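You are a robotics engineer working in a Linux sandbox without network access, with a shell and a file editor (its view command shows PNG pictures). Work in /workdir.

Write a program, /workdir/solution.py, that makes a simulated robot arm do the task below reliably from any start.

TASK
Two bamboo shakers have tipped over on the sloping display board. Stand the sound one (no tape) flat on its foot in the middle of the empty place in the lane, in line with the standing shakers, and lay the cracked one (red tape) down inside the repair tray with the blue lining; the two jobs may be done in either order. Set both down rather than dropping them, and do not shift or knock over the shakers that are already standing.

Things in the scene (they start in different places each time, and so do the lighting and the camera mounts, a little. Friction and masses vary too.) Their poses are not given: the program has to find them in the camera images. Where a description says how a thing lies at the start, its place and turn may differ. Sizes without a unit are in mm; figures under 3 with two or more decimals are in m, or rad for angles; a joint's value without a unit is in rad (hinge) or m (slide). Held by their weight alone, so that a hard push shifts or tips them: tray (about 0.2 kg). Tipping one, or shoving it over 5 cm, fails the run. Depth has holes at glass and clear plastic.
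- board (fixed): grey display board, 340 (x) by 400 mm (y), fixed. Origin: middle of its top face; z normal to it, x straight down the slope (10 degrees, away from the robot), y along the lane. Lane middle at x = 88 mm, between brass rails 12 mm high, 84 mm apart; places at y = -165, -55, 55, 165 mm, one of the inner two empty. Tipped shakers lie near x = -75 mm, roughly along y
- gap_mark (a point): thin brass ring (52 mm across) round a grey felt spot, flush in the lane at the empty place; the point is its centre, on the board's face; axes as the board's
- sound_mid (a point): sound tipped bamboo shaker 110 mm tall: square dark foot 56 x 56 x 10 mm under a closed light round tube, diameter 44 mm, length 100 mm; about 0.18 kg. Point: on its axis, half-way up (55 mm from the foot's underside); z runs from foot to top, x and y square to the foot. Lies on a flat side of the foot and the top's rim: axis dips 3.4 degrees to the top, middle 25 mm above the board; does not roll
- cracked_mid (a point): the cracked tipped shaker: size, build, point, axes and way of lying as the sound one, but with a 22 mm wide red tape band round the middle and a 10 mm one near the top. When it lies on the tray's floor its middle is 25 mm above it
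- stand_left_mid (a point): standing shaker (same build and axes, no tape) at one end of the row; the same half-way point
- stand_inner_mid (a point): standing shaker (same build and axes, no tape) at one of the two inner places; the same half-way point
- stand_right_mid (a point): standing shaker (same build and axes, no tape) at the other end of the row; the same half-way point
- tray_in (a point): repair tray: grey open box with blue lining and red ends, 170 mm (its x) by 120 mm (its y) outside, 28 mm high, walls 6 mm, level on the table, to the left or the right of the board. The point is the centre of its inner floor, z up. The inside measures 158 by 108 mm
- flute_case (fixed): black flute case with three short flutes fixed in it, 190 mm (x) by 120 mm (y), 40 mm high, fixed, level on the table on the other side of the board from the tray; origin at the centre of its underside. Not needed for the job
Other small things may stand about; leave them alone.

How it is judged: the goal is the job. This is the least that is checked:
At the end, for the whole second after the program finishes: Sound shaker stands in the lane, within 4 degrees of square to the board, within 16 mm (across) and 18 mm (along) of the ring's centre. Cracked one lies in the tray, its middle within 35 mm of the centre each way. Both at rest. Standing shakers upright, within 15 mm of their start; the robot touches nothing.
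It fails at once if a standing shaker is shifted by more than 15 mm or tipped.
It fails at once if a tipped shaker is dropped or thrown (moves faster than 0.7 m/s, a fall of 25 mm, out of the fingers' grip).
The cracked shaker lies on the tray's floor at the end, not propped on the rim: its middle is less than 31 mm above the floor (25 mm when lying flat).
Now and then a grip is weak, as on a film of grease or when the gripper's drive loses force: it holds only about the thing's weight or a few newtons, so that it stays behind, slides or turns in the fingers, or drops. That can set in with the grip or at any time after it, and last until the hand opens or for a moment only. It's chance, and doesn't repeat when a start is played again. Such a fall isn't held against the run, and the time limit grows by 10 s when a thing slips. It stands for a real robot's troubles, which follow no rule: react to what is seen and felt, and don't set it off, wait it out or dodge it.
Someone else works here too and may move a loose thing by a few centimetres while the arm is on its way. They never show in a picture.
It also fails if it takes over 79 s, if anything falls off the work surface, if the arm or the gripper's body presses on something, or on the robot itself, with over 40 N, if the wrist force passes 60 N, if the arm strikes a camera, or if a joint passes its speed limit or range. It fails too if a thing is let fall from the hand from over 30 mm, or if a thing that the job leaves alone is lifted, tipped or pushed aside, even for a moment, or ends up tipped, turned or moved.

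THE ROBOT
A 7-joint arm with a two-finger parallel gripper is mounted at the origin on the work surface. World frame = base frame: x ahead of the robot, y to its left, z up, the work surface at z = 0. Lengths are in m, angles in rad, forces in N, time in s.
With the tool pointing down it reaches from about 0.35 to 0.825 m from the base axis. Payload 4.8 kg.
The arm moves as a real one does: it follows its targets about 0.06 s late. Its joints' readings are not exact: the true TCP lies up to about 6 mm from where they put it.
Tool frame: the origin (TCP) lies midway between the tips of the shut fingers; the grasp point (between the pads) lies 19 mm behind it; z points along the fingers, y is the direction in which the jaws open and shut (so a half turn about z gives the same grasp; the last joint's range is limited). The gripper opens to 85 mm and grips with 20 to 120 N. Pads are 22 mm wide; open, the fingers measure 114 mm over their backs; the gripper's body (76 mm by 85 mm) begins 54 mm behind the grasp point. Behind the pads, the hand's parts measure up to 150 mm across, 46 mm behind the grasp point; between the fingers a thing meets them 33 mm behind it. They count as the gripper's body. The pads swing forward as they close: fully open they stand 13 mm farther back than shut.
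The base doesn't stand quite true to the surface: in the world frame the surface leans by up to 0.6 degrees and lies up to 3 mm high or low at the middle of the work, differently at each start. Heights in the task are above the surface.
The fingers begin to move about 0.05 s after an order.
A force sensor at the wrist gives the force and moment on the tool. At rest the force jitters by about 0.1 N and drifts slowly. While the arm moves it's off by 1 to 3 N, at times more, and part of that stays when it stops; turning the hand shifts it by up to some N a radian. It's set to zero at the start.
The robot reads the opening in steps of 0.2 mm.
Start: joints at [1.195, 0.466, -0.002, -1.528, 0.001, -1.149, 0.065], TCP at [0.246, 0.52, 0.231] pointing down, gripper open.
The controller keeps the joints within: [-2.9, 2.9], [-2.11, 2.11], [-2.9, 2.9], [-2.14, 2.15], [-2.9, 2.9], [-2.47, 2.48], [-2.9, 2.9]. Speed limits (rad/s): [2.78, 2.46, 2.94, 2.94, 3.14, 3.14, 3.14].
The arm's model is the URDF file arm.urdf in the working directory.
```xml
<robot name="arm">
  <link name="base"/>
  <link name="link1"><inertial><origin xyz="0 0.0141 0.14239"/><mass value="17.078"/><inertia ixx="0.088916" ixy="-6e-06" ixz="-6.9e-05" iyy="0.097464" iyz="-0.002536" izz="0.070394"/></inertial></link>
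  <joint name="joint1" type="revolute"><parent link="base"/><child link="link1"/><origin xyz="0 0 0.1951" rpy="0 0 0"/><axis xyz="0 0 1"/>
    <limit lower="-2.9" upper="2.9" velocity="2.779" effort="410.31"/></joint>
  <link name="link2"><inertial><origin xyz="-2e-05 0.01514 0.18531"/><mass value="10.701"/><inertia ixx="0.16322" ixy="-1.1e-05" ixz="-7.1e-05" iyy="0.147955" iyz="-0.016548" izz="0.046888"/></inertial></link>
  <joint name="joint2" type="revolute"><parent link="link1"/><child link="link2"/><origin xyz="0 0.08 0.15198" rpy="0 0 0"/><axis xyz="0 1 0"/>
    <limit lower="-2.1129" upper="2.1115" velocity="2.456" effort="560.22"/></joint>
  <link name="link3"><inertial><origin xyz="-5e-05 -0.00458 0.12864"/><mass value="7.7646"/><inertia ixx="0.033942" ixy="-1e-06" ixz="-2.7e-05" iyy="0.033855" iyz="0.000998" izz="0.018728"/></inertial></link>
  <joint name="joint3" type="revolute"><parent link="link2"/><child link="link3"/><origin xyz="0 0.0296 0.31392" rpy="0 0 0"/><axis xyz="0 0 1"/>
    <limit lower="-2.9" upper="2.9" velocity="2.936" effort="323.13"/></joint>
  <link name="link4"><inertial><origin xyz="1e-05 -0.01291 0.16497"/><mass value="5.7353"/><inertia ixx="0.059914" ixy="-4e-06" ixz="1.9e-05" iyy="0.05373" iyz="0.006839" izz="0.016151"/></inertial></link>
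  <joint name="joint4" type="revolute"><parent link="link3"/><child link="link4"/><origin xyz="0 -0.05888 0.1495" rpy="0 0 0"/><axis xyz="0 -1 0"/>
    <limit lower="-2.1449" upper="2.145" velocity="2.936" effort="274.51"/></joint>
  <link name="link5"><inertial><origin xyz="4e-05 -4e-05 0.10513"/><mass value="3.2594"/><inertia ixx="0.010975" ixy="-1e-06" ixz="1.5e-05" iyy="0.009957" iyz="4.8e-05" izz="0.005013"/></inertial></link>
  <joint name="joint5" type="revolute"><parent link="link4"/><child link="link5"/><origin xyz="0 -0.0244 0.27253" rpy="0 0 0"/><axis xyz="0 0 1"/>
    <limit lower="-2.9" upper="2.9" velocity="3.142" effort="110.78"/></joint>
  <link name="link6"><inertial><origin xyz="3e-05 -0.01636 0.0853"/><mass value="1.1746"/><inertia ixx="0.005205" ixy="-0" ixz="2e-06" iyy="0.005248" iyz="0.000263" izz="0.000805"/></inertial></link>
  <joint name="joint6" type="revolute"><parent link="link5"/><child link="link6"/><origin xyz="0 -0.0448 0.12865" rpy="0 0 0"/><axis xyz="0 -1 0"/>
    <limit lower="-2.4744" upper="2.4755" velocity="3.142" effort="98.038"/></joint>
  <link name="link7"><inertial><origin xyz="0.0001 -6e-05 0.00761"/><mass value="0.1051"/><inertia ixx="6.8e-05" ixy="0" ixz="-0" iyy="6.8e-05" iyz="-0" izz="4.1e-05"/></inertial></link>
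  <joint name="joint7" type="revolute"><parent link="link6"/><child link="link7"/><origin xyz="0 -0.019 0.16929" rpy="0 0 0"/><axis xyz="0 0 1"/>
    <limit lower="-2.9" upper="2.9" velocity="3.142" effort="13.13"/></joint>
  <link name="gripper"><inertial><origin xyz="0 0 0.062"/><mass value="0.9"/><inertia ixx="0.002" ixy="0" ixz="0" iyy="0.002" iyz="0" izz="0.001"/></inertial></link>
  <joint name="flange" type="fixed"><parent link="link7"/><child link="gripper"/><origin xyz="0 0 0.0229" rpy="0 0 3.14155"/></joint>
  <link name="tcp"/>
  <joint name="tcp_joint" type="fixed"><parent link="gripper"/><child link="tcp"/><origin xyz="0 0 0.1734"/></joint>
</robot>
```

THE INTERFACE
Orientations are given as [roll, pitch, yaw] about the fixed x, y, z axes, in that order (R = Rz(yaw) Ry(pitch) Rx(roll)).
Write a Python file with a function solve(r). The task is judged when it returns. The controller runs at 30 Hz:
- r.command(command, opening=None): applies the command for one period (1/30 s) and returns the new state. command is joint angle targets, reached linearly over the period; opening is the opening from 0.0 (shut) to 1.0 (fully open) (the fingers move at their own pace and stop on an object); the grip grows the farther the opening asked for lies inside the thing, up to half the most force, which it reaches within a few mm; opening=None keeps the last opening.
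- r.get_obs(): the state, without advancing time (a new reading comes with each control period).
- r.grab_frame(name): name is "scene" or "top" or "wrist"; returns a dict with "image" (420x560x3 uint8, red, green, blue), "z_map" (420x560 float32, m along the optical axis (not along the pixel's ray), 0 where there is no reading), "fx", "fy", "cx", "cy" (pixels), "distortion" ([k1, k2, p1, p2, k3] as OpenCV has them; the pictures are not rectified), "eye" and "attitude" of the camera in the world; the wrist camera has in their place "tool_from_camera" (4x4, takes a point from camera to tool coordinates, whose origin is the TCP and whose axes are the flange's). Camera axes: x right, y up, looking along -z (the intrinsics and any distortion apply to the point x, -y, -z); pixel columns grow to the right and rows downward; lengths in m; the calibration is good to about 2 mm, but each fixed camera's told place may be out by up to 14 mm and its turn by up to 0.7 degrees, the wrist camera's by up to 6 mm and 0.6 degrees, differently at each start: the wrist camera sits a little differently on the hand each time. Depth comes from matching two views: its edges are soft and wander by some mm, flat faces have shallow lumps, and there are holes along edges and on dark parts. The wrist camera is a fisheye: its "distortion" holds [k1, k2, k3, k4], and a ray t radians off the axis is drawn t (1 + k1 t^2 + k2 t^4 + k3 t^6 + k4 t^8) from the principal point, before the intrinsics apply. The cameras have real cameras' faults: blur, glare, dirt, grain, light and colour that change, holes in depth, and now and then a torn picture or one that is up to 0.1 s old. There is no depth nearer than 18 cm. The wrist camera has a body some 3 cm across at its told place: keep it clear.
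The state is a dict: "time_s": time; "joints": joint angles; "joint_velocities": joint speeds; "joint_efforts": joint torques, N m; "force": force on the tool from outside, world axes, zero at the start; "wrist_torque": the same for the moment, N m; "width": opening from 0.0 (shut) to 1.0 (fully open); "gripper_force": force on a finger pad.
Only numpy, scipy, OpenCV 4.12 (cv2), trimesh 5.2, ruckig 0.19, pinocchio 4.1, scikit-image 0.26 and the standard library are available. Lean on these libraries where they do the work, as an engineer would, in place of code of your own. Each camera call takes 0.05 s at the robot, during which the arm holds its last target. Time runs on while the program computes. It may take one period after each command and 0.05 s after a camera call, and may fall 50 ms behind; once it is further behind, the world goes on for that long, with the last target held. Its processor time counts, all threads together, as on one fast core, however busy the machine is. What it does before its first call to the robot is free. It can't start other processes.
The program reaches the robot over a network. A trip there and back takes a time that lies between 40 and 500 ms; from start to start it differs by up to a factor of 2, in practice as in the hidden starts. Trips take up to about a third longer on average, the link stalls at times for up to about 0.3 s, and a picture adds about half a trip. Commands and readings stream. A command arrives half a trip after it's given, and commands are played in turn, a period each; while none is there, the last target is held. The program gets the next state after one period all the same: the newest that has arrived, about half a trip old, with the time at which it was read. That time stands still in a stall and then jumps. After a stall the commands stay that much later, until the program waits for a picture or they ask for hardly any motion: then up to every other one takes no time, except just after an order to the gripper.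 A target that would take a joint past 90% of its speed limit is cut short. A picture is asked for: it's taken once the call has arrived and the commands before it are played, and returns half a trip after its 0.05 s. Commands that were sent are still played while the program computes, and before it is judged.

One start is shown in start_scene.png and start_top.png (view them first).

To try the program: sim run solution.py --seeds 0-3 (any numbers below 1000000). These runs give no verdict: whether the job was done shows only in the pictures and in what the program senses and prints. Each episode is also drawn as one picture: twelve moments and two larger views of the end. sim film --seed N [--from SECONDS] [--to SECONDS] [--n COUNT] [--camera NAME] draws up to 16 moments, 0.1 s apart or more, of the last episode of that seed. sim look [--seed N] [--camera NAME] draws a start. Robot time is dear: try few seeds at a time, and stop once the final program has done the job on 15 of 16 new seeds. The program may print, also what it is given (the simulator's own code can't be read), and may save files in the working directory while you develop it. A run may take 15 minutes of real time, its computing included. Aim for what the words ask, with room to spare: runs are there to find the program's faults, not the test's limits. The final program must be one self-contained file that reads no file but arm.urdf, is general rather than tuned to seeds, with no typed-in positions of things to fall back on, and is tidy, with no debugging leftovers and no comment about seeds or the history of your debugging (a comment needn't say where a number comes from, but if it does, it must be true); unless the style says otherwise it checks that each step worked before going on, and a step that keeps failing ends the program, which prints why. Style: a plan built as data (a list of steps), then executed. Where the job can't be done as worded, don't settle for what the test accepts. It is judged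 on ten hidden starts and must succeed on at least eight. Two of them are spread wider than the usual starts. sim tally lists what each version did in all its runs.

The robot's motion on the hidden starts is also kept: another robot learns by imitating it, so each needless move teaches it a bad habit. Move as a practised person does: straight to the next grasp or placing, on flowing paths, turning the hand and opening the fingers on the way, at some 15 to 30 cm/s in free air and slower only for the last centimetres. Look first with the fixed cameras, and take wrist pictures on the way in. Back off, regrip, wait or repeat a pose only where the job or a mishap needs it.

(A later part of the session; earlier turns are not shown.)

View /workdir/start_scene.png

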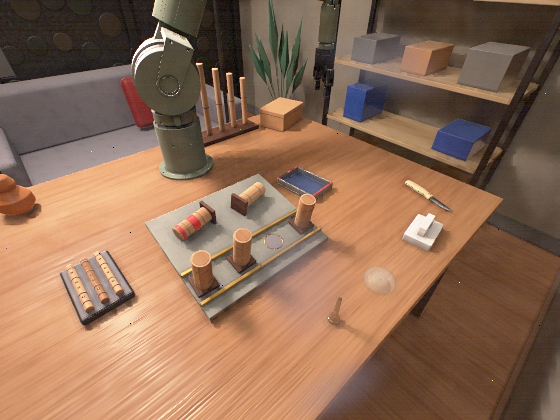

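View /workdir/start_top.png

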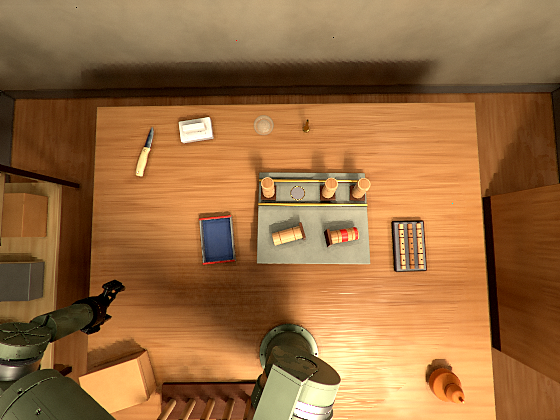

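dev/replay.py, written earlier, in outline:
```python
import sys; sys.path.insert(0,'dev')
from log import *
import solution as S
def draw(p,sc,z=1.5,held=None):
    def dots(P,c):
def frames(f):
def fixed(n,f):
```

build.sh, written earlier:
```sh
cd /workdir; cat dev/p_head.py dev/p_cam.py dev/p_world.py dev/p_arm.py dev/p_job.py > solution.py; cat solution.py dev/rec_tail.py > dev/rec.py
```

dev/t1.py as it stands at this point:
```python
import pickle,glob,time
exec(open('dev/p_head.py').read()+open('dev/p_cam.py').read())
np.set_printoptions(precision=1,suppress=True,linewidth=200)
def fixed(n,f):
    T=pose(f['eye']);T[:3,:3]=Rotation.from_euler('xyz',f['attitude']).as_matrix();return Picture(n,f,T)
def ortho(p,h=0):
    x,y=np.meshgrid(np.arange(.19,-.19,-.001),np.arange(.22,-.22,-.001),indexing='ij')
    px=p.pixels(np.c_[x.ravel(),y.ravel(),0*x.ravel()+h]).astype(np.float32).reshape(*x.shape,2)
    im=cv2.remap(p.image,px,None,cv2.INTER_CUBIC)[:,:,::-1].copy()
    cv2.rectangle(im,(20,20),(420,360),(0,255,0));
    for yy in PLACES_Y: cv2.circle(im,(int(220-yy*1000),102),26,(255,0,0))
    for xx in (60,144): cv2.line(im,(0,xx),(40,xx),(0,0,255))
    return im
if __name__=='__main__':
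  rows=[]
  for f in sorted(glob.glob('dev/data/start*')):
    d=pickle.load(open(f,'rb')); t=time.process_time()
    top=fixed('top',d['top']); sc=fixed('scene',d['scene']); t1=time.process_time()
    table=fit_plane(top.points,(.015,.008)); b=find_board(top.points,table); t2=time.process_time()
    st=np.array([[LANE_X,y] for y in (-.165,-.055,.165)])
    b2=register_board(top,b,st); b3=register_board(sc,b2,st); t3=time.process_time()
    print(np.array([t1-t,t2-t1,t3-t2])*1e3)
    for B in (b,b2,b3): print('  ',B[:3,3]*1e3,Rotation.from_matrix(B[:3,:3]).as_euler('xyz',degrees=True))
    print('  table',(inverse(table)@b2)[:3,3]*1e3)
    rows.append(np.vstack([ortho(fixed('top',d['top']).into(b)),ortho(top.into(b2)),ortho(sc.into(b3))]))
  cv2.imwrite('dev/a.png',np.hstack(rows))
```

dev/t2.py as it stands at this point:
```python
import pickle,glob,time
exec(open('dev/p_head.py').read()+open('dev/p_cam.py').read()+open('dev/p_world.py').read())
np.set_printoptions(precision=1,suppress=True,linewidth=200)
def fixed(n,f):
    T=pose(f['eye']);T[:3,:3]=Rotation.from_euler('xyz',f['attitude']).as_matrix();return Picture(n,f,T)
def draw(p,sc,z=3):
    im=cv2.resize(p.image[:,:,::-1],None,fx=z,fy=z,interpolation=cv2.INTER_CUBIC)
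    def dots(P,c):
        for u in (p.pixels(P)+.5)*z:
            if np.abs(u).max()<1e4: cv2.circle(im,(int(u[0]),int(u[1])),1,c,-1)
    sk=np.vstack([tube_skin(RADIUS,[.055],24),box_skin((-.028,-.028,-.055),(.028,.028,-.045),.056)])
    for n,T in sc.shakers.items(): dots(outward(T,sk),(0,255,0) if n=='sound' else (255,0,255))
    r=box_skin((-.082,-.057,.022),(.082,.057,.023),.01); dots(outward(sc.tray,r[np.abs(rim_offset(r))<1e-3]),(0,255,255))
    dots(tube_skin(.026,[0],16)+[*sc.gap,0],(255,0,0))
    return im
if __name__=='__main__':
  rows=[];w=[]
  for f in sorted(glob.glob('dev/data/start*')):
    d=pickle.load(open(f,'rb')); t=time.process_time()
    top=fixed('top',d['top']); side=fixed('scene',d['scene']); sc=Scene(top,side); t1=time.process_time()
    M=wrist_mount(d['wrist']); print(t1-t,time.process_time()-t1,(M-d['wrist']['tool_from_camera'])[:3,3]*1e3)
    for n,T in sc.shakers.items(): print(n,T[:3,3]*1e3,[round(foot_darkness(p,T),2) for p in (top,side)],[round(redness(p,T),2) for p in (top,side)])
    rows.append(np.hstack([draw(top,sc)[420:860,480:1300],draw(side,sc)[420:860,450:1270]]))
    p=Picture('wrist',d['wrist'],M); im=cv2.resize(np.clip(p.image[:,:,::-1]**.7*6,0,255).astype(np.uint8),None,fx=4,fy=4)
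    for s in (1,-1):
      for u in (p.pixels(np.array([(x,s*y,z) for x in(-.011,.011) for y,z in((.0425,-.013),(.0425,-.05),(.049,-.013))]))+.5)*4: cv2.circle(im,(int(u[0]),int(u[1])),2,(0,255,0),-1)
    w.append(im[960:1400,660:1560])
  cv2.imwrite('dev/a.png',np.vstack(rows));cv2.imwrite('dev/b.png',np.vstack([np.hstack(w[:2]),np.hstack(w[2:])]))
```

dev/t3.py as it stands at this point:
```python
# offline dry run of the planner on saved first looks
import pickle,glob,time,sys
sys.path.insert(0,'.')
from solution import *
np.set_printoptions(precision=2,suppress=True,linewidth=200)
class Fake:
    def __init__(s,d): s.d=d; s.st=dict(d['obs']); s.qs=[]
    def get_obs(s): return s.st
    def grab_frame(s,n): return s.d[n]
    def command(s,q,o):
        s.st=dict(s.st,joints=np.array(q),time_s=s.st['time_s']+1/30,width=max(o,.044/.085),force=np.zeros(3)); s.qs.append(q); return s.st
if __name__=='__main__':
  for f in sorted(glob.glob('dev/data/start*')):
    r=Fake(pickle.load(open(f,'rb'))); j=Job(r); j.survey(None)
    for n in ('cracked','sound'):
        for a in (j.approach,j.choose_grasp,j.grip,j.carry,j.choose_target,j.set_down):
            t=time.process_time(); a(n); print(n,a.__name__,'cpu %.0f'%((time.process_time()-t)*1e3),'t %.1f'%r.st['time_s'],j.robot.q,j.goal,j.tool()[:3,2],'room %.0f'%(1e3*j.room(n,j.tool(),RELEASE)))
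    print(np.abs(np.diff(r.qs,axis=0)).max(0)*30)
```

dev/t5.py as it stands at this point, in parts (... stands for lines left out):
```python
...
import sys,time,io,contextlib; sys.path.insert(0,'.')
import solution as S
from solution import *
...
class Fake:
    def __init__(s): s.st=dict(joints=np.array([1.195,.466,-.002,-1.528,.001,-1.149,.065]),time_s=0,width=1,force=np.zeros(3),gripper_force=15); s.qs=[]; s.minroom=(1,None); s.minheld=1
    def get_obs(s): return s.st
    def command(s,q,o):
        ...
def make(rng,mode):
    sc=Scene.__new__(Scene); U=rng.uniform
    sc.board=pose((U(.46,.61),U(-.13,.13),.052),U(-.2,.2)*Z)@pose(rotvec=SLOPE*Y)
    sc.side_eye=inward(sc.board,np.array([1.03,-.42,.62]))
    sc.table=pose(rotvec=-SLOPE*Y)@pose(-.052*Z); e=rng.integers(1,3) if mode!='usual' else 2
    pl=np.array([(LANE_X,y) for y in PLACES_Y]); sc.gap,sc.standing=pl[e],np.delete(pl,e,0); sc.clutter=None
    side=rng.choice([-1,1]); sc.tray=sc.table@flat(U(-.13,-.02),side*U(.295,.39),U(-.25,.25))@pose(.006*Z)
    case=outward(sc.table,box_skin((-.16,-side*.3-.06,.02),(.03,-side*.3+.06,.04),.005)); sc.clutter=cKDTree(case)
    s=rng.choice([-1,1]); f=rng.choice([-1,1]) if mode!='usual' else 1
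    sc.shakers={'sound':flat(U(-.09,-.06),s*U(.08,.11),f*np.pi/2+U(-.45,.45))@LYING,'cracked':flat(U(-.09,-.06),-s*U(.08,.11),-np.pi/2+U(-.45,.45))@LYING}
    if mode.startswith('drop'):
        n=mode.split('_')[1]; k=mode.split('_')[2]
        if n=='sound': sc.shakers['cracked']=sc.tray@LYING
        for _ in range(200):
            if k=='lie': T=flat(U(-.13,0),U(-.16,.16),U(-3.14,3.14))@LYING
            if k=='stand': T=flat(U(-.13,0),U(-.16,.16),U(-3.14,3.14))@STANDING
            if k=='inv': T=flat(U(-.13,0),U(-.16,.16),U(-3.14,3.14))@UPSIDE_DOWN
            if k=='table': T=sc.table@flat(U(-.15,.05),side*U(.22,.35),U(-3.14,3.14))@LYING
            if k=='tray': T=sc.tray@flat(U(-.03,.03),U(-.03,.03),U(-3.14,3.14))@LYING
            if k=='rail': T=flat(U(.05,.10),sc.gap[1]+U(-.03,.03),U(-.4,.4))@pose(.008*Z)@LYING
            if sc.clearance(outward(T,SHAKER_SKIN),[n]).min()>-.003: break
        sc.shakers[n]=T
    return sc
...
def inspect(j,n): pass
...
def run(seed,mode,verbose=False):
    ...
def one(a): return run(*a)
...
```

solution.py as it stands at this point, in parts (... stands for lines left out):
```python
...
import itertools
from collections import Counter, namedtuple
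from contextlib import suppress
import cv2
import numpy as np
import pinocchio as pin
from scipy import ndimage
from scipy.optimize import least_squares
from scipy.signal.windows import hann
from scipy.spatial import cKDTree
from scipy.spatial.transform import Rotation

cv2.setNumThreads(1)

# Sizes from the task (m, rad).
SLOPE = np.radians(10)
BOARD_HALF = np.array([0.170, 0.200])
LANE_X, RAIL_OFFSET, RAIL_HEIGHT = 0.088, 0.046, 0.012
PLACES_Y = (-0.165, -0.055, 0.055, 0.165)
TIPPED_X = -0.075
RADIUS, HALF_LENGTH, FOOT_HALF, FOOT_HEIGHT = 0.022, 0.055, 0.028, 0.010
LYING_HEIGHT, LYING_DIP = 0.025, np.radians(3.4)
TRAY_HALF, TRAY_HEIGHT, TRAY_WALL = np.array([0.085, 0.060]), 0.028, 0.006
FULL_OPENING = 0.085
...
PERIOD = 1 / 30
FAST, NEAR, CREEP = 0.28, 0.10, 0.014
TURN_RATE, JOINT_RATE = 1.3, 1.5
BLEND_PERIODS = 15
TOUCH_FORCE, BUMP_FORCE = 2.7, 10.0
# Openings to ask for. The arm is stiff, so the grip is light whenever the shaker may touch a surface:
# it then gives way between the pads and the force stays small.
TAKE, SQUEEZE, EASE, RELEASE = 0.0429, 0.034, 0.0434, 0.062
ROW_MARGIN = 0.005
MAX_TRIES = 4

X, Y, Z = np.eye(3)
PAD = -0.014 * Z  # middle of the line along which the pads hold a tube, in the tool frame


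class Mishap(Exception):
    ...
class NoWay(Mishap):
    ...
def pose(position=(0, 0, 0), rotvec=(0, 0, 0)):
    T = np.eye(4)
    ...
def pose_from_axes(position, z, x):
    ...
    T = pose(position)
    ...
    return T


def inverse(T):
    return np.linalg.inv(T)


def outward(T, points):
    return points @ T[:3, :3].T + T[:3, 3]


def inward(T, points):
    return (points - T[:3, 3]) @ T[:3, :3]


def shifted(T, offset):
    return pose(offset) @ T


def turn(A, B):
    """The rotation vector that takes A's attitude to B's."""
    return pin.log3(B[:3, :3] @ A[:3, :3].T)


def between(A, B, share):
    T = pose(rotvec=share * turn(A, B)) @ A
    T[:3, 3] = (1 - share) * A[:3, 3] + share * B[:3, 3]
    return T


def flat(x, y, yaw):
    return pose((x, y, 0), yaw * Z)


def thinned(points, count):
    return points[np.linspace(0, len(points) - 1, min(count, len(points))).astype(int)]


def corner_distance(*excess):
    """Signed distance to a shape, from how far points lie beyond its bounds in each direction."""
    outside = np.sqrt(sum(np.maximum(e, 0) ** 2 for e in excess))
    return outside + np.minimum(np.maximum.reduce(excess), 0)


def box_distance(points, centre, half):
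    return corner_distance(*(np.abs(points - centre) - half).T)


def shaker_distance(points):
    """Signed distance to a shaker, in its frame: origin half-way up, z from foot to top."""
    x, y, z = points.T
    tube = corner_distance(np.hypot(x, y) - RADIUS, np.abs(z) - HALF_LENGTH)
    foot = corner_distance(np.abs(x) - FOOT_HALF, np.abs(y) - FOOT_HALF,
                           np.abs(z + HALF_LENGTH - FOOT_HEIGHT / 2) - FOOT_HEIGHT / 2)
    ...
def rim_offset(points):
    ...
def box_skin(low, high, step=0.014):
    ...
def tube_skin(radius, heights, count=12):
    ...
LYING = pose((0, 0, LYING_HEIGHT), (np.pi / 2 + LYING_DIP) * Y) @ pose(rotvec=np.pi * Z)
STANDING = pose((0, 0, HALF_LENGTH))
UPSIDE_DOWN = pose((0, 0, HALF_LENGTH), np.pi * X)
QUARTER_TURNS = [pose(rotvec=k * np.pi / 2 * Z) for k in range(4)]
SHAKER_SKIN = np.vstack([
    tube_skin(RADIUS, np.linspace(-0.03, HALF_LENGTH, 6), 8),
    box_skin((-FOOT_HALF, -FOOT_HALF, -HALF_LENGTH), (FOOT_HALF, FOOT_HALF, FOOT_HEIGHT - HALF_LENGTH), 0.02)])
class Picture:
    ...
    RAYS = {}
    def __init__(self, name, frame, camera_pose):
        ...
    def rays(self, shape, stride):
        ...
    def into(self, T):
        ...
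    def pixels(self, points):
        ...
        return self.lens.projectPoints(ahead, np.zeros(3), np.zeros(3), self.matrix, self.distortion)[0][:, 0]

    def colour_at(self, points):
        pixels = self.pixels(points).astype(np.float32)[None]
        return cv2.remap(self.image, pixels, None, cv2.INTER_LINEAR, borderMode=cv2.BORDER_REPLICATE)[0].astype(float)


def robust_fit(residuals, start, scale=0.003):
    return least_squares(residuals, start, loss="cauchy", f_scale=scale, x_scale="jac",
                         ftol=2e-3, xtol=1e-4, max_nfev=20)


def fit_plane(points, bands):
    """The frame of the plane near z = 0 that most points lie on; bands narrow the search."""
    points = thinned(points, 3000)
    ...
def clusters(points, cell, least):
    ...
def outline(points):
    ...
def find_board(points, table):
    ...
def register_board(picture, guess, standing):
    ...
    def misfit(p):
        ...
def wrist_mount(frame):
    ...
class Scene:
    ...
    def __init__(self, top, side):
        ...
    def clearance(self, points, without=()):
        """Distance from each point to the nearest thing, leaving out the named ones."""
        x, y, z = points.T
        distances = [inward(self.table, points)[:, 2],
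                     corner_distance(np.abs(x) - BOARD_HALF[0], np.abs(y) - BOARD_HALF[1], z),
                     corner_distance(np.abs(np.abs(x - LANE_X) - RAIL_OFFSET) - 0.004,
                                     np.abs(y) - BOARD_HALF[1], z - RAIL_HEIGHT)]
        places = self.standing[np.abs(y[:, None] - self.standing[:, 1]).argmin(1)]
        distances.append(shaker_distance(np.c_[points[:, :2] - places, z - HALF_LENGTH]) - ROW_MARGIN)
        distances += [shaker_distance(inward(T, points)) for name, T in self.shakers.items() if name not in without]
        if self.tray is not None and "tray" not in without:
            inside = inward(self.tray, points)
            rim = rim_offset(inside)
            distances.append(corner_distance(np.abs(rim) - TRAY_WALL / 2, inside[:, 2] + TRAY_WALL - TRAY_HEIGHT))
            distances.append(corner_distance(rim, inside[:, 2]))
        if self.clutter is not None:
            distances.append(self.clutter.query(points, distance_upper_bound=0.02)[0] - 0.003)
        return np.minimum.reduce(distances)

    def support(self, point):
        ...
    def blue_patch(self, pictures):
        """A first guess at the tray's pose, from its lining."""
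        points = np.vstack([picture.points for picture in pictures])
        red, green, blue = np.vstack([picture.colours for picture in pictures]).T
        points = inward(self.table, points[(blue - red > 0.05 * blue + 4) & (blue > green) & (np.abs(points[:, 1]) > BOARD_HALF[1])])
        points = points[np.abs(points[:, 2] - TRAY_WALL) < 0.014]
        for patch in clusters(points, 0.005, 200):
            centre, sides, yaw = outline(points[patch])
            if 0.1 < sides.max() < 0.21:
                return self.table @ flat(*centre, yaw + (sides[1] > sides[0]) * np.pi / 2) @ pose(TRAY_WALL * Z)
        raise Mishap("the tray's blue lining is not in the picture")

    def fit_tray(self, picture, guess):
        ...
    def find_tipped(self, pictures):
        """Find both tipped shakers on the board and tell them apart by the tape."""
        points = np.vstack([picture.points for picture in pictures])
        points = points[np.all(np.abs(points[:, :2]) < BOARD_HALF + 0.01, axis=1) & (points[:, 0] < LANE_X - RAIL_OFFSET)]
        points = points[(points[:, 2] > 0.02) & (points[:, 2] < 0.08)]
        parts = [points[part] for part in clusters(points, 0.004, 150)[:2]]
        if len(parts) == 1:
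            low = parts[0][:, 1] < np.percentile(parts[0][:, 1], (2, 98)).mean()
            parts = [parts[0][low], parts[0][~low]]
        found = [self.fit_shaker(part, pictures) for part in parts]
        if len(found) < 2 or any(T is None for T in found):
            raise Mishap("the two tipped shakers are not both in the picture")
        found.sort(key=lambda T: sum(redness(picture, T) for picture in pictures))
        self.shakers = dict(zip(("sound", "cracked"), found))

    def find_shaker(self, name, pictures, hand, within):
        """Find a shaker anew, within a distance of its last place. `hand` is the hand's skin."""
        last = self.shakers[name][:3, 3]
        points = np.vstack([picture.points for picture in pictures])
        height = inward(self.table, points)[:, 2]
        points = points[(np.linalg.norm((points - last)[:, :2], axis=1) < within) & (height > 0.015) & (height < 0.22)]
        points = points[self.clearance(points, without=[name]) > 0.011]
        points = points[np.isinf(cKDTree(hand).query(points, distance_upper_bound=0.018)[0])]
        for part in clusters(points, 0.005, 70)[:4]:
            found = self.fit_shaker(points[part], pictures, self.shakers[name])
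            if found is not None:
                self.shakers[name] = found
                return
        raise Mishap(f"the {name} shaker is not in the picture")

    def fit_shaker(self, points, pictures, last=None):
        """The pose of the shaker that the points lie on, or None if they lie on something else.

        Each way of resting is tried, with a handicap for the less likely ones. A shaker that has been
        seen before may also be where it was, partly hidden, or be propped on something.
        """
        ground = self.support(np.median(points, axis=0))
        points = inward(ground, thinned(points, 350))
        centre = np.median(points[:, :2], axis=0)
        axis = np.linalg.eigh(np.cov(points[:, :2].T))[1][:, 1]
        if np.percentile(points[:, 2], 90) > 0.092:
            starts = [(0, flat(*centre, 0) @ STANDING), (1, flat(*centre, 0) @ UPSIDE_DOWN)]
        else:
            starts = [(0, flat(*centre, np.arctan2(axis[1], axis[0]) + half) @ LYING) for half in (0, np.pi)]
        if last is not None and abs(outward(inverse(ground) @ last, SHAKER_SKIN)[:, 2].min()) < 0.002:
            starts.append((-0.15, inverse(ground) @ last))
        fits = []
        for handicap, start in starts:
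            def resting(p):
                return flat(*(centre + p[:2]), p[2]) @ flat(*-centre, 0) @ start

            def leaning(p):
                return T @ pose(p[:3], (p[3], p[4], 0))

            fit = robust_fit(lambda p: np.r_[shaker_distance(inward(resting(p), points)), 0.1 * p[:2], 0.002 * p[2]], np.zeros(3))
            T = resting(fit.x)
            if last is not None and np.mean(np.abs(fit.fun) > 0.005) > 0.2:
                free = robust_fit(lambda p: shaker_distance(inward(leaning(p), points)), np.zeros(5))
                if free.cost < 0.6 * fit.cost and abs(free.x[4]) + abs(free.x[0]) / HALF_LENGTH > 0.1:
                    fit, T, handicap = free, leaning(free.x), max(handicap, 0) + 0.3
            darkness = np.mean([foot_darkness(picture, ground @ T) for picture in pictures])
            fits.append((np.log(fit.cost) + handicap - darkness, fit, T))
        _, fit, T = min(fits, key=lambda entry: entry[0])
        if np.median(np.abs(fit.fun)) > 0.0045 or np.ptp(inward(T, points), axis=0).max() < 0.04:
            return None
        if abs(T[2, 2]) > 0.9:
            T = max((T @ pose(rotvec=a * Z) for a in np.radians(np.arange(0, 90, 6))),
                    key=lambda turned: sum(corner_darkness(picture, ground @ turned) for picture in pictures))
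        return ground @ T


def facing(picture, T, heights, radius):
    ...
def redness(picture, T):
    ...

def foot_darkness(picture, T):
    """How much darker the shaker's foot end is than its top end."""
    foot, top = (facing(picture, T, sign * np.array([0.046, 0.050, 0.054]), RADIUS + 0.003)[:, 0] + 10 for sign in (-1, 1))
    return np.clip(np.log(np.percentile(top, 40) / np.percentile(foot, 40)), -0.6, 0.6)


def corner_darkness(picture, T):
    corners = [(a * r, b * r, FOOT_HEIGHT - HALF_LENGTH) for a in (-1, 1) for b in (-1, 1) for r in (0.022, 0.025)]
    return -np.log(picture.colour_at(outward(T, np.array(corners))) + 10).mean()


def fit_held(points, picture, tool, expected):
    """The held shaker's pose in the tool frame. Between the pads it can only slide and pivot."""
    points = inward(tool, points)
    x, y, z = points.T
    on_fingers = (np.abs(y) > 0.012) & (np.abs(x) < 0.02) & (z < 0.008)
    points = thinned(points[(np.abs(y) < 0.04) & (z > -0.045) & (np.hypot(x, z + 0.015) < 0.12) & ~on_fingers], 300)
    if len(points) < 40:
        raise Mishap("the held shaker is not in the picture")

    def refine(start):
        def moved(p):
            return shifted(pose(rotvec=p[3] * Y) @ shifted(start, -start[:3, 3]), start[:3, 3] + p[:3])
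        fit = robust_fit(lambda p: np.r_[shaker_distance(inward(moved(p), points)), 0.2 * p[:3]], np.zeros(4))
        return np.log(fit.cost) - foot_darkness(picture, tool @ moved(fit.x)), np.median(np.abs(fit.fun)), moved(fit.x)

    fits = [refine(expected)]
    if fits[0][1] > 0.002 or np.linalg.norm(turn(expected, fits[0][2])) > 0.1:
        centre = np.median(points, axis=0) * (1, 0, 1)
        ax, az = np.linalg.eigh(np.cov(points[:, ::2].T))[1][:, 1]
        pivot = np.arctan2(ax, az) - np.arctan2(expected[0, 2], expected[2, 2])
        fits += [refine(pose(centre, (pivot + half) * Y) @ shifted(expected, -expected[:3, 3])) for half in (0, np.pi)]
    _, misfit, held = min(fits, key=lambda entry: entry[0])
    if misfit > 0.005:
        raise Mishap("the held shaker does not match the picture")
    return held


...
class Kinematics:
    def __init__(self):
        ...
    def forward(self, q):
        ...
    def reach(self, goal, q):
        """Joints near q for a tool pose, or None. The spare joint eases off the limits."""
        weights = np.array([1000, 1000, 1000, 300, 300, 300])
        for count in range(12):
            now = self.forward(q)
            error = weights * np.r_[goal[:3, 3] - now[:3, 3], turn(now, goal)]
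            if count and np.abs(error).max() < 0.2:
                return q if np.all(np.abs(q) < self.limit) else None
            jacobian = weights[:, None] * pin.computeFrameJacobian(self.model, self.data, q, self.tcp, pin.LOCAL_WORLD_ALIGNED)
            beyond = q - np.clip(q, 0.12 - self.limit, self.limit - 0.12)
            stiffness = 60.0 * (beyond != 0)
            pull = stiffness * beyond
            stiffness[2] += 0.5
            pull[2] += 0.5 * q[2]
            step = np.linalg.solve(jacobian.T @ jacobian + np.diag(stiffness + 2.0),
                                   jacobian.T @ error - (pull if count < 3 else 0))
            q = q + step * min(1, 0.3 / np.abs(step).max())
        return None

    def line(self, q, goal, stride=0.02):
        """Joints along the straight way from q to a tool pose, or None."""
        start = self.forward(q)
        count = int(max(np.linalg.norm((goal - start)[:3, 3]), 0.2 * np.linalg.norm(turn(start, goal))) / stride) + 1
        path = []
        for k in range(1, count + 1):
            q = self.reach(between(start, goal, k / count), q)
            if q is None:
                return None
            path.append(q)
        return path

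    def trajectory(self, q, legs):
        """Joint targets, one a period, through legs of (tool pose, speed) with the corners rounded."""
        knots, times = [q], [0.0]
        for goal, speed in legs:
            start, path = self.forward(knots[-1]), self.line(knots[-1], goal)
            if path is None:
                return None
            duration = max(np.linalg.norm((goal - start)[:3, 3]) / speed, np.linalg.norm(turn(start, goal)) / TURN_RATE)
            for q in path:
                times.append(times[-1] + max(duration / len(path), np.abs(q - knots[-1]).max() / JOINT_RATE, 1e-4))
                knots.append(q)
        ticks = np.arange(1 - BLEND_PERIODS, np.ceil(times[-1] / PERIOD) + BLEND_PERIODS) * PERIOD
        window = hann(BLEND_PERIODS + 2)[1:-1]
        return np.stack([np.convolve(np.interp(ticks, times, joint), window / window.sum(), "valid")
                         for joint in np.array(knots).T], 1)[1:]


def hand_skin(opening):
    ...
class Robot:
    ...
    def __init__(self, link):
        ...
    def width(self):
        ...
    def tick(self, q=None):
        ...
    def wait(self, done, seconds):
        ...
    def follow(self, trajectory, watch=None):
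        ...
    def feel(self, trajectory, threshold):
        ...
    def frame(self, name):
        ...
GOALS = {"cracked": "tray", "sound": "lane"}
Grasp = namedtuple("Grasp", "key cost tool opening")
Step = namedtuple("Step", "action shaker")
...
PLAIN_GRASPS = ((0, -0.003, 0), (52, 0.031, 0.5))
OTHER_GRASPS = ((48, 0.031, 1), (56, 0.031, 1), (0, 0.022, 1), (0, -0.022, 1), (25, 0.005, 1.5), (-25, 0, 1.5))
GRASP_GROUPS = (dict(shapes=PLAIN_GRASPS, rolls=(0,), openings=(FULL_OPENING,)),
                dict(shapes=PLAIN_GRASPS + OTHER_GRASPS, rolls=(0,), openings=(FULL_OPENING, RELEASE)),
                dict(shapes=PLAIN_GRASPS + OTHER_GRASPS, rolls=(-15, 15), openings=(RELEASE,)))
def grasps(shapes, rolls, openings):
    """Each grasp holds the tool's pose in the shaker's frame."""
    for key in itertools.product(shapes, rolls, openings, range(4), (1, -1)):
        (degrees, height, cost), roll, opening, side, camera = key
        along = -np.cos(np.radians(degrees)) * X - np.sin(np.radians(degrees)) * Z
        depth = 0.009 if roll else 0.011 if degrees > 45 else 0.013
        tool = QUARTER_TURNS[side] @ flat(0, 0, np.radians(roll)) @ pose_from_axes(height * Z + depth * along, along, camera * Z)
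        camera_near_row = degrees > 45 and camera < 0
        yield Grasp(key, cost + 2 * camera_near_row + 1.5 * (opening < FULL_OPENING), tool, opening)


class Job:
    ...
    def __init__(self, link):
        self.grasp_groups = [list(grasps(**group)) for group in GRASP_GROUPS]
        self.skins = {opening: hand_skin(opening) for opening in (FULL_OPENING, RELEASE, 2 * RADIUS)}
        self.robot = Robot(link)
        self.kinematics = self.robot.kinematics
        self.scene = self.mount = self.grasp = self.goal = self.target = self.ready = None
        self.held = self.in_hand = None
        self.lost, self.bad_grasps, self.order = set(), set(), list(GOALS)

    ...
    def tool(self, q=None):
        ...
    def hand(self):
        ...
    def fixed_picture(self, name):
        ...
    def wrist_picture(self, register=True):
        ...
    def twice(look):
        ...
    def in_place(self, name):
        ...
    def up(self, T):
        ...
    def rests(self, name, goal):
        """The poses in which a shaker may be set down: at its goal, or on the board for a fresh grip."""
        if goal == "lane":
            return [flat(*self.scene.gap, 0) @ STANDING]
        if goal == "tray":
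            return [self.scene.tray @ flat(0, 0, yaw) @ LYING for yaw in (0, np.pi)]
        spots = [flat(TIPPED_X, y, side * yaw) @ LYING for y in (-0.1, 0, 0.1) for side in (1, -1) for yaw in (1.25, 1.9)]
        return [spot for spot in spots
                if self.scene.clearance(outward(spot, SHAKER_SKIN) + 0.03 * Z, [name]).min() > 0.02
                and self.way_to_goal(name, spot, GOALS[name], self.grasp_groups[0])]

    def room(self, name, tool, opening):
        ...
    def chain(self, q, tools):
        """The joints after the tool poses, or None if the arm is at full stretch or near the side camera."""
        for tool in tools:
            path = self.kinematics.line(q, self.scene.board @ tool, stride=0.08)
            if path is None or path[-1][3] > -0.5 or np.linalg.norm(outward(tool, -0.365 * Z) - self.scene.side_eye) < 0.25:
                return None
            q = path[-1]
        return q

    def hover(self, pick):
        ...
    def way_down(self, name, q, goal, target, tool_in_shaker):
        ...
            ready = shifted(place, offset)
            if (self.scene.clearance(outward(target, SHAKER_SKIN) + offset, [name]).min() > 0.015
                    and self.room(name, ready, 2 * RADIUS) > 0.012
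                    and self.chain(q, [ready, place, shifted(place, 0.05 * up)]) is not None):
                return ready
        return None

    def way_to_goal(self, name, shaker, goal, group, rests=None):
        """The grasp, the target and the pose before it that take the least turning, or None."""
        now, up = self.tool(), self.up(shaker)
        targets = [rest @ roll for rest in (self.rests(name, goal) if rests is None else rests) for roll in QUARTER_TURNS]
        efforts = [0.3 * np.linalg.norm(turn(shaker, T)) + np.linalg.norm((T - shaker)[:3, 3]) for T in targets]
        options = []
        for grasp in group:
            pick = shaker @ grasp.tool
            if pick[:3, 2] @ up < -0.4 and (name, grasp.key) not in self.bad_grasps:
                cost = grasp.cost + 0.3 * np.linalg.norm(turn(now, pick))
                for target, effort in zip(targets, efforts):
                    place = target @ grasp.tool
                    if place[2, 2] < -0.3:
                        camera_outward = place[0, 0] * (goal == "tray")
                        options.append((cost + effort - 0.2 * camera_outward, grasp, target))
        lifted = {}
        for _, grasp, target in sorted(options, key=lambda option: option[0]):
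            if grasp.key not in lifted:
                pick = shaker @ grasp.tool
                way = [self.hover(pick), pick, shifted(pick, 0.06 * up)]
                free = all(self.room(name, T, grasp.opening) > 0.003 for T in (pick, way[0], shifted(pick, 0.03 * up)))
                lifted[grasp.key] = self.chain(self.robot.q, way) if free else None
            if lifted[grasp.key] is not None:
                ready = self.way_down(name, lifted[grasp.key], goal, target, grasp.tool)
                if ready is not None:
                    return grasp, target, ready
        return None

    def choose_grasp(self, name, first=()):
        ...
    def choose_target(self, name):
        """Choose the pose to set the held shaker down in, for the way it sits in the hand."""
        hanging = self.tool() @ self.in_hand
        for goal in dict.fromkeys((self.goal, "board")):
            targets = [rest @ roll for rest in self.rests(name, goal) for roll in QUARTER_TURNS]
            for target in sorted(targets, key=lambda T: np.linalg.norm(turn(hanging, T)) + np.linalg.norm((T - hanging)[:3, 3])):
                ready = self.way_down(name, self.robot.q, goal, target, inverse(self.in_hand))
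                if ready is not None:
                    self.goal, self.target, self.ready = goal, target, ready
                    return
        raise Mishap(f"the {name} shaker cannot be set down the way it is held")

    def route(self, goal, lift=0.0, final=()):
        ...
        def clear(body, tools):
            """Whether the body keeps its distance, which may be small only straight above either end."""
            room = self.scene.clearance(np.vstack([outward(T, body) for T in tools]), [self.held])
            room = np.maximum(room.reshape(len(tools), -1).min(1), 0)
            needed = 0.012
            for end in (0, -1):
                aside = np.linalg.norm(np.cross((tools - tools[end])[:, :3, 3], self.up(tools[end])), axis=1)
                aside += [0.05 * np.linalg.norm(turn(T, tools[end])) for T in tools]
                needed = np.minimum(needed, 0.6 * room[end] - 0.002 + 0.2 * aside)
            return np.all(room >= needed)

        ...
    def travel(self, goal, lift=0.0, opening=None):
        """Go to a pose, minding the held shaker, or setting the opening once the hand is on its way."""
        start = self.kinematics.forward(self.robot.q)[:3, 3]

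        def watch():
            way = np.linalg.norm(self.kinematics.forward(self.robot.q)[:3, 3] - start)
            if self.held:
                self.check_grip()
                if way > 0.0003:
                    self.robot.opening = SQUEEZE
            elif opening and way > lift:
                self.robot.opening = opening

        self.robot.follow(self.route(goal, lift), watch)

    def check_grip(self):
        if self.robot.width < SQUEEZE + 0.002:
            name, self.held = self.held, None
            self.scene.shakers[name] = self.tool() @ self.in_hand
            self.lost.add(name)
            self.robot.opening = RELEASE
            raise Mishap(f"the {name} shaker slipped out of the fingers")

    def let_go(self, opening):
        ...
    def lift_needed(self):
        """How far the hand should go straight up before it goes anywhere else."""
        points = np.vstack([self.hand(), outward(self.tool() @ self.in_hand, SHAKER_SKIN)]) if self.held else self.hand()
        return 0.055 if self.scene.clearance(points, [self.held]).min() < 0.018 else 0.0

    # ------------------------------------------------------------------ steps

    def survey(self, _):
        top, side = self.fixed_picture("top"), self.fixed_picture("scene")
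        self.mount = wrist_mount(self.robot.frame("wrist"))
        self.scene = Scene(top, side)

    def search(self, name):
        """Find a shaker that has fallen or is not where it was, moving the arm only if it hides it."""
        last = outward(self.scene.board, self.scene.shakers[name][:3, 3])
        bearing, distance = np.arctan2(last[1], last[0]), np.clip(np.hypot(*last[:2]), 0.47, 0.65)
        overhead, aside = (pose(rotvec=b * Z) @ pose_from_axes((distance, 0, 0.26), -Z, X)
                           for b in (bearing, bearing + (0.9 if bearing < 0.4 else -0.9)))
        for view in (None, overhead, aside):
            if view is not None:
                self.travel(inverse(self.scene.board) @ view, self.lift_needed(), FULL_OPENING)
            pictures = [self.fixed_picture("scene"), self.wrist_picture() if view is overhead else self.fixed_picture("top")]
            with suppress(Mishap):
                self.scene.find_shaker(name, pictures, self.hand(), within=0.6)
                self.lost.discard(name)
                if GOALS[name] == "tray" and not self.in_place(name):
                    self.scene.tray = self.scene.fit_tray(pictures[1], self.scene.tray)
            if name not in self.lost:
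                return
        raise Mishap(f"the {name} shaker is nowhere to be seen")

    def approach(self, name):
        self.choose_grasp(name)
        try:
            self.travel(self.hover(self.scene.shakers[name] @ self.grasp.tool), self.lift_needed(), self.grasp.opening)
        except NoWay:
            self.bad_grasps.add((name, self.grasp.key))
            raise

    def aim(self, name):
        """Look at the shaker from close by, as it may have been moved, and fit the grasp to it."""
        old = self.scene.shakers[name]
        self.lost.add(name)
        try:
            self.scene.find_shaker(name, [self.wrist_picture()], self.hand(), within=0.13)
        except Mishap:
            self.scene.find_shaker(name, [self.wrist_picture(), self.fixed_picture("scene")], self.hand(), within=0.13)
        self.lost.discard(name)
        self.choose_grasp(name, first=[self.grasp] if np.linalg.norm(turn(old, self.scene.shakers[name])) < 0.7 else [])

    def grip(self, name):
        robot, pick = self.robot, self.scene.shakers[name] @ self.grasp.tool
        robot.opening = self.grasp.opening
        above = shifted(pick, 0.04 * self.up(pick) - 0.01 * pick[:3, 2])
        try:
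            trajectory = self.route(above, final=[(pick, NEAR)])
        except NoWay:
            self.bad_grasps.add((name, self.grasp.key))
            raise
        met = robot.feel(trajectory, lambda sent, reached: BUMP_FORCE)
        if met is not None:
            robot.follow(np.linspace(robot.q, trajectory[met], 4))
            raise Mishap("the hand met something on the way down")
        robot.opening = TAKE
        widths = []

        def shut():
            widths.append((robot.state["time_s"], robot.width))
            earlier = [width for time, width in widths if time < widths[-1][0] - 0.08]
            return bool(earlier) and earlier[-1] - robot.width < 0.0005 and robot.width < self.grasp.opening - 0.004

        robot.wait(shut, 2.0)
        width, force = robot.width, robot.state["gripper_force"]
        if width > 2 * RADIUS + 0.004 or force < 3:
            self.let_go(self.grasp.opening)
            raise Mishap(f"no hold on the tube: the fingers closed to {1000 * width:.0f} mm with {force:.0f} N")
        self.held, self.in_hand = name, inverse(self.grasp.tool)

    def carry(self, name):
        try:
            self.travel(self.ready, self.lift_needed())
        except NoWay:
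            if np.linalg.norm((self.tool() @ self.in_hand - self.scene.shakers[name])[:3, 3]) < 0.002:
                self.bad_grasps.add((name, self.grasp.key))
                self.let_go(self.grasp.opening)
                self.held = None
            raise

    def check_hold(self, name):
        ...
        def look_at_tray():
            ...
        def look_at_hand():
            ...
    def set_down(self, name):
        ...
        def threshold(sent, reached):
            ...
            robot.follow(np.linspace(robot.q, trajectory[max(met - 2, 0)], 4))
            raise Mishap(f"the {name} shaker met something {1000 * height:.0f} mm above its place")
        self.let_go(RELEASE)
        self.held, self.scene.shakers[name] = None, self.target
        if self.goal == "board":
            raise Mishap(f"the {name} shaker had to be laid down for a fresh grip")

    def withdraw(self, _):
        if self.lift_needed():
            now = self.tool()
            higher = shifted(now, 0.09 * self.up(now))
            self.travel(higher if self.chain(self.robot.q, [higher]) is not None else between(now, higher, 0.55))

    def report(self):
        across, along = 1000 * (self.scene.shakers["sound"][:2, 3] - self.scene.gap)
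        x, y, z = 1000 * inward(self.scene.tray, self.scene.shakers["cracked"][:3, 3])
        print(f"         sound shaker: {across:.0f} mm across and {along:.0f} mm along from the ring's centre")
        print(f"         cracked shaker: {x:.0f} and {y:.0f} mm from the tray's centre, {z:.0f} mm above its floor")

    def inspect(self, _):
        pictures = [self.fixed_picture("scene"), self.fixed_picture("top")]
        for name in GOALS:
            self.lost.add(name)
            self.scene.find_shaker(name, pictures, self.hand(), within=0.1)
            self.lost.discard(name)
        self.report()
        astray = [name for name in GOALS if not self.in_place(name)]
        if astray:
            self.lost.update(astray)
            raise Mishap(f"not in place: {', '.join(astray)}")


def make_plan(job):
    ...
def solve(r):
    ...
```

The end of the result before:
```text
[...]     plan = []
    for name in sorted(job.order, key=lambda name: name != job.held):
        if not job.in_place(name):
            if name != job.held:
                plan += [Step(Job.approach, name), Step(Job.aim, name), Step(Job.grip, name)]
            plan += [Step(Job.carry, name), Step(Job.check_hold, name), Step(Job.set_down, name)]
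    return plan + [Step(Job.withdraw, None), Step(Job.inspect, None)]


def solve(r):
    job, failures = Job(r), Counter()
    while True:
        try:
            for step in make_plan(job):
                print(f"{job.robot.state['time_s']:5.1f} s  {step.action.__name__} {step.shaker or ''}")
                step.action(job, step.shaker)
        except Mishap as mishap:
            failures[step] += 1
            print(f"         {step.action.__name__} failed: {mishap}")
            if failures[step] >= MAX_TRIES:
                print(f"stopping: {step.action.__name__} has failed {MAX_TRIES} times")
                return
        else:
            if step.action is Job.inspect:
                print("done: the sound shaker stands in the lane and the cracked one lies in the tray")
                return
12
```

```bash
cd /workdir; python - <<'E'
def edit(f,*pairs):
    s=open(f).read()
    for a,b in pairs:
        assert a in s,a
        s=s.replace(a,b)
    open(f,'w').write(s)
edit('dev/p_head.py',
('# Sizes from the task (m, rad).','# Sizes of the things (m, rad). RAIL_OFFSET runs from the middle of the lane to the middle of a rail.'),
('''def box_distance(points, centre, half):
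    return corner_distance(*(np.abs(points - centre) - half).T)


''',''),
('''def outward(T, points):
''','''def outward(T, points):
    """Points given in the frame T, in the frame that T is given in."""
'''),
('''def inward(T, points):
''','''def inward(T, points):
    """The inverse of outward."""
'''),
('''def flat(x, y, yaw):
''','''def flat(x, y, yaw):
    """A move within the xy plane."""
'''),
('''ROW_MARGIN = 0.005
''','''ROW_MARGIN = 0.005  # extra berth given to the standing shakers
'''))
edit('dev/p_cam.py',
('''def robust_fit(residuals, start, scale=0.003):
    return least_squares(residuals, start, loss="cauchy", f_scale=scale, x_scale="jac",
                         ftol=2e-3, xtol=1e-4, max_nfev=20)''','''def robust_fit(residuals, start):
    return least_squares(residuals, start, loss="cauchy", f_scale=0.003, x_scale="jac",
                         ftol=2e-3, xtol=1e-4, max_nfev=20)'''))
edit('dev/p_world.py',
('if self.tray is not None and "tray" not in without:','if self.tray is not None:'),
('leaving out the named ones','leaving out the named shakers'),
('''        points = inward(self.table, points[(blue - red > 0.05 * blue + 4) & (blue > green) & (np.abs(points[:, 1]) > BOARD_HALF[1])])
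''','''        lining = (blue - red > 0.05 * blue + 4) & (blue > green) & (np.abs(points[:, 1]) > BOARD_HALF[1])
        points = inward(self.table, points[lining])
'''),
('''        points = points[np.all(np.abs(points[:, :2]) < BOARD_HALF + 0.01, axis=1) & (points[:, 0] < LANE_X - RAIL_OFFSET)]
        points = points[(points[:, 2] > 0.02) & (points[:, 2] < 0.08)]
''','''        points = points[np.all(np.abs(points[:, :2]) < BOARD_HALF + 0.01, axis=1)]
        points = points[(points[:, 0] < LANE_X - RAIL_OFFSET) & (points[:, 2] > 0.02) & (points[:, 2] < 0.08)]
'''),
('''        centre = np.median(points[:, :2], axis=0)
        axis =''','''        centre, height = np.median(points[:, :2], axis=0), np.percentile(points[:, 2], 90)
        if not 0.033 < height < 0.14:
            return None
        axis ='''),
('if np.percentile(points[:, 2], 90) > 0.092:','if height > 0.092:'),
('''            fit = robust_fit(lambda p: np.r_[shaker_distance(inward(resting(p), points)), 0.1 * p[:2], 0.002 * p[2]], np.zeros(3))
''','''            fit = robust_fit(lambda p: np.r_[shaker_distance(inward(resting(p), points)), p * (0.1, 0.1, 0.002)],
                             np.zeros(3))
'''),
('''    foot, top = (facing(picture, T, sign * np.array([0.046, 0.050, 0.054]), RADIUS + 0.003)[:, 0] + 10 for sign in (-1, 1))
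''','''    end = np.array([0.046, 0.050, 0.054])
    foot, top = (facing(picture, T, heights, RADIUS + 0.003)[:, 0] + 10 for heights in (-end, end))
'''),
('''def corner_darkness(picture, T):
''','''def corner_darkness(picture, T):
    """How dark the picture is where the corners of the foot should be."""
'''),
('''        for part in clusters(points, 0.005, 70)[:4]:
            found = self.fit_shaker(points[part], pictures, self.shakers[name])
            if found is not None:
                self.shakers[name] = found
                return
        raise Mishap(f"the {name} shaker is not in the picture")
''','''        fits = (self.fit_shaker(points[part], pictures, self.shakers[name]) for part in clusters(points, 0.005, 70)[:4])
        found = next((T for T in fits if T is not None), None)
        if found is None:
            raise Mishap(f"the {name} shaker is not in the picture")
        self.shakers[name] = found
'''))
edit('dev/p_arm.py',
('''            jacobian = weights[:, None] * pin.computeFrameJacobian(self.model, self.data, q, self.tcp, pin.LOCAL_WORLD_ALIGNED)
''','''            jacobian = pin.computeFrameJacobian(self.model, self.data, q, self.tcp, pin.LOCAL_WORLD_ALIGNED)
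            jacobian = weights[:, None] * jacobian
'''),
('''            duration = max(np.linalg.norm((goal - start)[:3, 3]) / speed, np.linalg.norm(turn(start, goal)) / TURN_RATE)
''','''            duration = max(distance(start, goal) / speed, angle(start, goal) / TURN_RATE)
'''),
('''int(max(np.linalg.norm((goal - start)[:3, 3]), 0.2 * np.linalg.norm(turn(start, goal))) / stride)''','int(max(distance(start, goal), 0.2 * angle(start, goal)) / stride)'))
edit('dev/p_head.py',('''def between(''','''def angle(A, B):
    return np.linalg.norm(turn(A, B))


def distance(A, B):
    return np.linalg.norm(B[:3, 3] - A[:3, 3])


def between('''))
edit('dev/p_world.py',('np.linalg.norm(turn(expected, fits[0][2]))','angle(expected, fits[0][2])'))
edit('dev/p_job.py',
('''        tool = QUARTER_TURNS[side] @ flat(0, 0, np.radians(roll)) @ pose_from_axes(height * Z + depth * along, along, camera * Z)
''','''        tool = pose_from_axes(height * Z + depth * along, along, camera * Z)
        tool = QUARTER_TURNS[side] @ flat(0, 0, np.radians(roll)) @ tool
'''),
('''        spots = [flat(TIPPED_X, y, side * yaw) @ LYING for y in (-0.1, 0, 0.1) for side in (1, -1) for yaw in (1.25, 1.9)]
''','''        spots = [flat(TIPPED_X, y, yaw) @ LYING for y in (-0.1, 0, 0.1) for yaw in (1.25, 1.9, -1.25, -1.9)]
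'''),
('''            if path is None or path[-1][3] > -0.5 or np.linalg.norm(outward(tool, -0.365 * Z) - self.scene.side_eye) < 0.25:
''','''            wrist = outward(tool, -0.365 * Z)
            if path is None or path[-1][3] > -0.5 or np.linalg.norm(wrist - self.scene.side_eye) < 0.25:
'''),
('''    def way_to_goal(self, name, shaker, goal, group, rests=None):''','''    def way_to_goal(self, name, shaker, goal, group, rests):'''),
('''(self.rests(name, goal) if rests is None else rests) for roll''','rests for roll'),
('''        return [spot for spot in spots
''','''        ends = self.rests(name, GOALS[name])
        return [spot for spot in spots
'''),
('GOALS[name], self.grasp_groups[0])]','GOALS[name], self.grasp_groups[0], ends)]'),
('0.3 * np.linalg.norm(turn(shaker, T)) + np.linalg.norm((T - shaker)[:3, 3])','0.3 * angle(shaker, T) + distance(shaker, T)'),
('np.linalg.norm(turn(now, pick))','angle(now, pick)'),
('np.linalg.norm(turn(hanging, T)) + np.linalg.norm((T - hanging)[:3, 3])','angle(hanging, T) + distance(hanging, T)'),
('np.linalg.norm(turn(T, tools[end]))','angle(T, tools[end])'),
('''        start = self.kinematics.forward(self.robot.q)[:3, 3]

        def watch():
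            way = np.linalg.norm(self.kinematics.forward(self.robot.q)[:3, 3] - start)
''','''        start = self.tool()

        def watch():
            way = distance(start, self.tool())
'''),
('''        points = np.vstack([self.hand(), outward(self.tool() @ self.in_hand, SHAKER_SKIN)]) if self.held else self.hand()
''','''        points = np.vstack([self.hand()] + ([outward(self.tool() @ self.in_hand, SHAKER_SKIN)] if self.held else []))
'''),
('''        bearing, distance = np.arctan2''','''        bearing, radius = np.arctan2'''),('pose_from_axes((distance, 0','pose_from_axes((radius, 0'),
('''            pictures = [self.fixed_picture("scene"), self.wrist_picture() if view is overhead else self.fixed_picture("top")]
''','''            from_above = self.wrist_picture() if view is overhead else self.fixed_picture("top")
            pictures = [from_above, self.fixed_picture("scene")]
'''),('self.scene.fit_tray(pictures[1], ','self.scene.fit_tray(from_above, '),
('np.linalg.norm((self.tool() @ self.in_hand - self.scene.shakers[name])[:3, 3])','distance(self.tool() @ self.in_hand, self.scene.shakers[name])'),
('''        try:
            self.scene.find_shaker(name, [self.wrist_picture()], self.hand(), within=0.13)
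        except Mishap:
            self.scene.find_shaker(name, [self.wrist_picture(), self.fixed_picture("scene")], self.hand(), within=0.13)
        self.lost.discard(name)
        self.choose_grasp(name, first=[self.grasp] if np.linalg.norm(turn(old, self.scene.shakers[name])) < 0.7 else [])
''','''        picture = self.wrist_picture()
        try:
            self.scene.find_shaker(name, [picture], self.hand(), within=0.13)
        except Mishap:
            picture = self.wrist_picture()
            self.scene.find_shaker(name, [picture, self.fixed_picture("scene")], self.hand(), within=0.13)
        found, other = self.scene.shakers[name], next(other for other in GOALS if other != name)
        if self.fallen and (redness(picture, found) > 0.2) != (name == "cracked"):
            self.scene.shakers.update({name: self.scene.shakers[other], other: found})
            raise Mishap(f"this is the {other} shaker, which the fall has moved")
        self.lost.discard(name)
        self.choose_grasp(name, first=[self.grasp] if angle(old, found) < 0.7 else [])
'''),
('''            name, self.held = self.held, None
''','''            name, self.held, self.fallen = self.held, None, True
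'''),
('''        self.held = self.in_hand = None
''','''        self.held, self.in_hand, self.fallen = None, None, False
'''),
('''    def survey(self, _):
''','''    def survey(self, _):
        """Find everything with the fixed cameras."""
'''),
('''    def approach(self, name):
''','''    def approach(self, name):
        """Choose a grasp and go to where the wrist camera sees the shaker well."""
'''),
('''    def grip(self, name):
''','''    def grip(self, name):
        """Go down round the tube, close lightly and check that it is between the pads."""
'''),
('''    def carry(self, name):
''','''    def carry(self, name):
        """Lift, squeeze and bring the shaker near its target, turning it on the way."""
'''),
('''    def withdraw(self, _):
''','''    def withdraw(self, _):
        """Take the hand clear of what it has set down."""
'''),
('''    def inspect(self, _):
''','''    def inspect(self, _):
        """Check with the fixed cameras that both shakers are in place."""
'''))
E
sh dev/build.sh; awk 'length>120{print FNR": "$0}' solution.py; export OMP_NUM_THREADS=1
sed -i "s/side\*U(.295,.39)/side*(U(.295,.39) if mode!='tight' else U(.275,.29))/" dev/t5.py; python dev/t5.py usual wide tight drop_sound_lie drop_cracked_lie
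cat > dev/t12.py <<'E'
import sys; sys.path.insert(0,'dev')
from replay import *
from t3 import Fake
for f in logs()[-12:]:
    F=frames(f)
    try: sc=Scene(fixed(*F[0][:2]),fixed(*F[1][:2]))
    except Mishap as e: print(f,e); continue
    M=wrist_mount(F[2][1]); out=[]
    for n,fr,st in F[3:]:
        if n=='wrist' and st['width']>.9:
            p=Picture(n,fr,K.forward(st['joints'])@M)
            with suppress(Mishap): sc.board=register_board(p,sc.board,sc.standing)
            p.into(sc.board); tool=inverse(sc.board)@K.forward(st['joints']); name=min(sc.shakers,key=lambda k:distance(tool,sc.shakers[k]))
            with suppress(Mishap):
                sc.find_shaker(name,[p],outward(tool,hand_skin(.085)),.13); out.append((name,round(float(redness(p,sc.shakers[name])),2)))
    print(f[-9:],out[:3])
d=pickle.load(open(glob.glob('dev/data/start*')[0],'rb'))
blank=lambda fr:dict(fr,z_map=fr['z_map']*0)
for fn in (lambda:Scene(fixed('top',blank(F[0][1])),fixed(*F[1][:2])),lambda:Scene(fixed(*F[0][:2]),fixed('scene',blank(F[1][1]))),
  lambda:sc.find_shaker('sound',[fixed('top',blank(F[0][1]))],hand_skin(.08),.5),lambda:sc.fit_tray(fixed('top',blank(F[0][1])),sc.tray),
  lambda:fit_held(np.zeros((0,3)),None,np.eye(4),np.eye(4)),lambda:print(sc.clearance(np.zeros((0,3))))):
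    try: fn()
    except Mishap as e: print('ok:',e)
E
python dev/t12.py
```

```text
usual gave up [] detours 0 of 120 time [16.2  16.83 17.53 18.  ] row clearance [(9, 'set_down sound'), (9, 'set_down sound'), (9, 'set_down sound')] q3 [0.14 0.62 1.01]
    []
wide gave up [] detours 0 of 120 time [16.27 16.88 17.57 17.93] row clearance [(9, 'set_down sound'), (9, 'set_down sound'), (9, 'set_down sound')] q3 [0.13 0.31 0.95]
    []
tight gave up [] detours 0 of 40 time [16.03 16.67 17.47 17.9 ] row clearance [(9, 'set_down sound'), (9, 'set_down sound'), (9, 'set_down sound')] q3 [0.18 0.56 0.95]
    []
drop_sound_lie gave up [] detours 5 of 40 time [ 8.76  9.37 14.29 16.97] row clearance [(9, 'grip sound'), (9, 'set_down sound'), (9, 'set_down sound')] q3 [0.5  0.93 1.27]
    [('set_down sound: e laid down for a fresh grip', 5)]
drop_cracked_lie gave up [21] detours 0 of 40 time [16.07 16.72 17.25 18.07] row clearance [(9, 'set_down sound'), (9, 'set_down sound'), (9, 'set_down sound')] q3 [0.12 0.56 0.95]
    [('approach cracked: ot get at the cracked shaker', 1), ('approach sound: nnot get at the sound shaker', 1)]
_9186.pkl [('cracked', 0.76), ('sound', -0.04)]
_9189.pkl [('cracked', 0.65), ('sound', -0.0)]
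_9190.pkl [('cracked', 0.52), ('sound', -0.0)]
_9185.pkl [('cracked', 0.56), ('sound', -0.01)]
14109.pkl [('cracked', 0.66), ('cracked', 0.66), ('sound', -0.01)]
15442.pkl [('cracked', 0.69), ('sound', -0.0), ('cracked', -0.01)]
18694.pkl [('cracked', 0.79), ('sound', 0.0)]
18691.pkl [('cracked', 0.56), ('sound', -0.01)]
18690.pkl [('cracked', 0.68), ('sound', -0.01)]
18693.pkl [('cracked', 0.61), ('sound', -0.01)]
20700.pkl [('cracked', 0.74), ('sound', -0.02)]
20961.pkl [('cracked', 0.48), ('sound', -0.01)]
ok: too little of a flat face is in the picture
ok: too little of a flat face is in the picture
ok: the sound shaker is not in the picture
ok: too little of a flat face is in the picture
ok: the held shaker is not in the picture
[]
```

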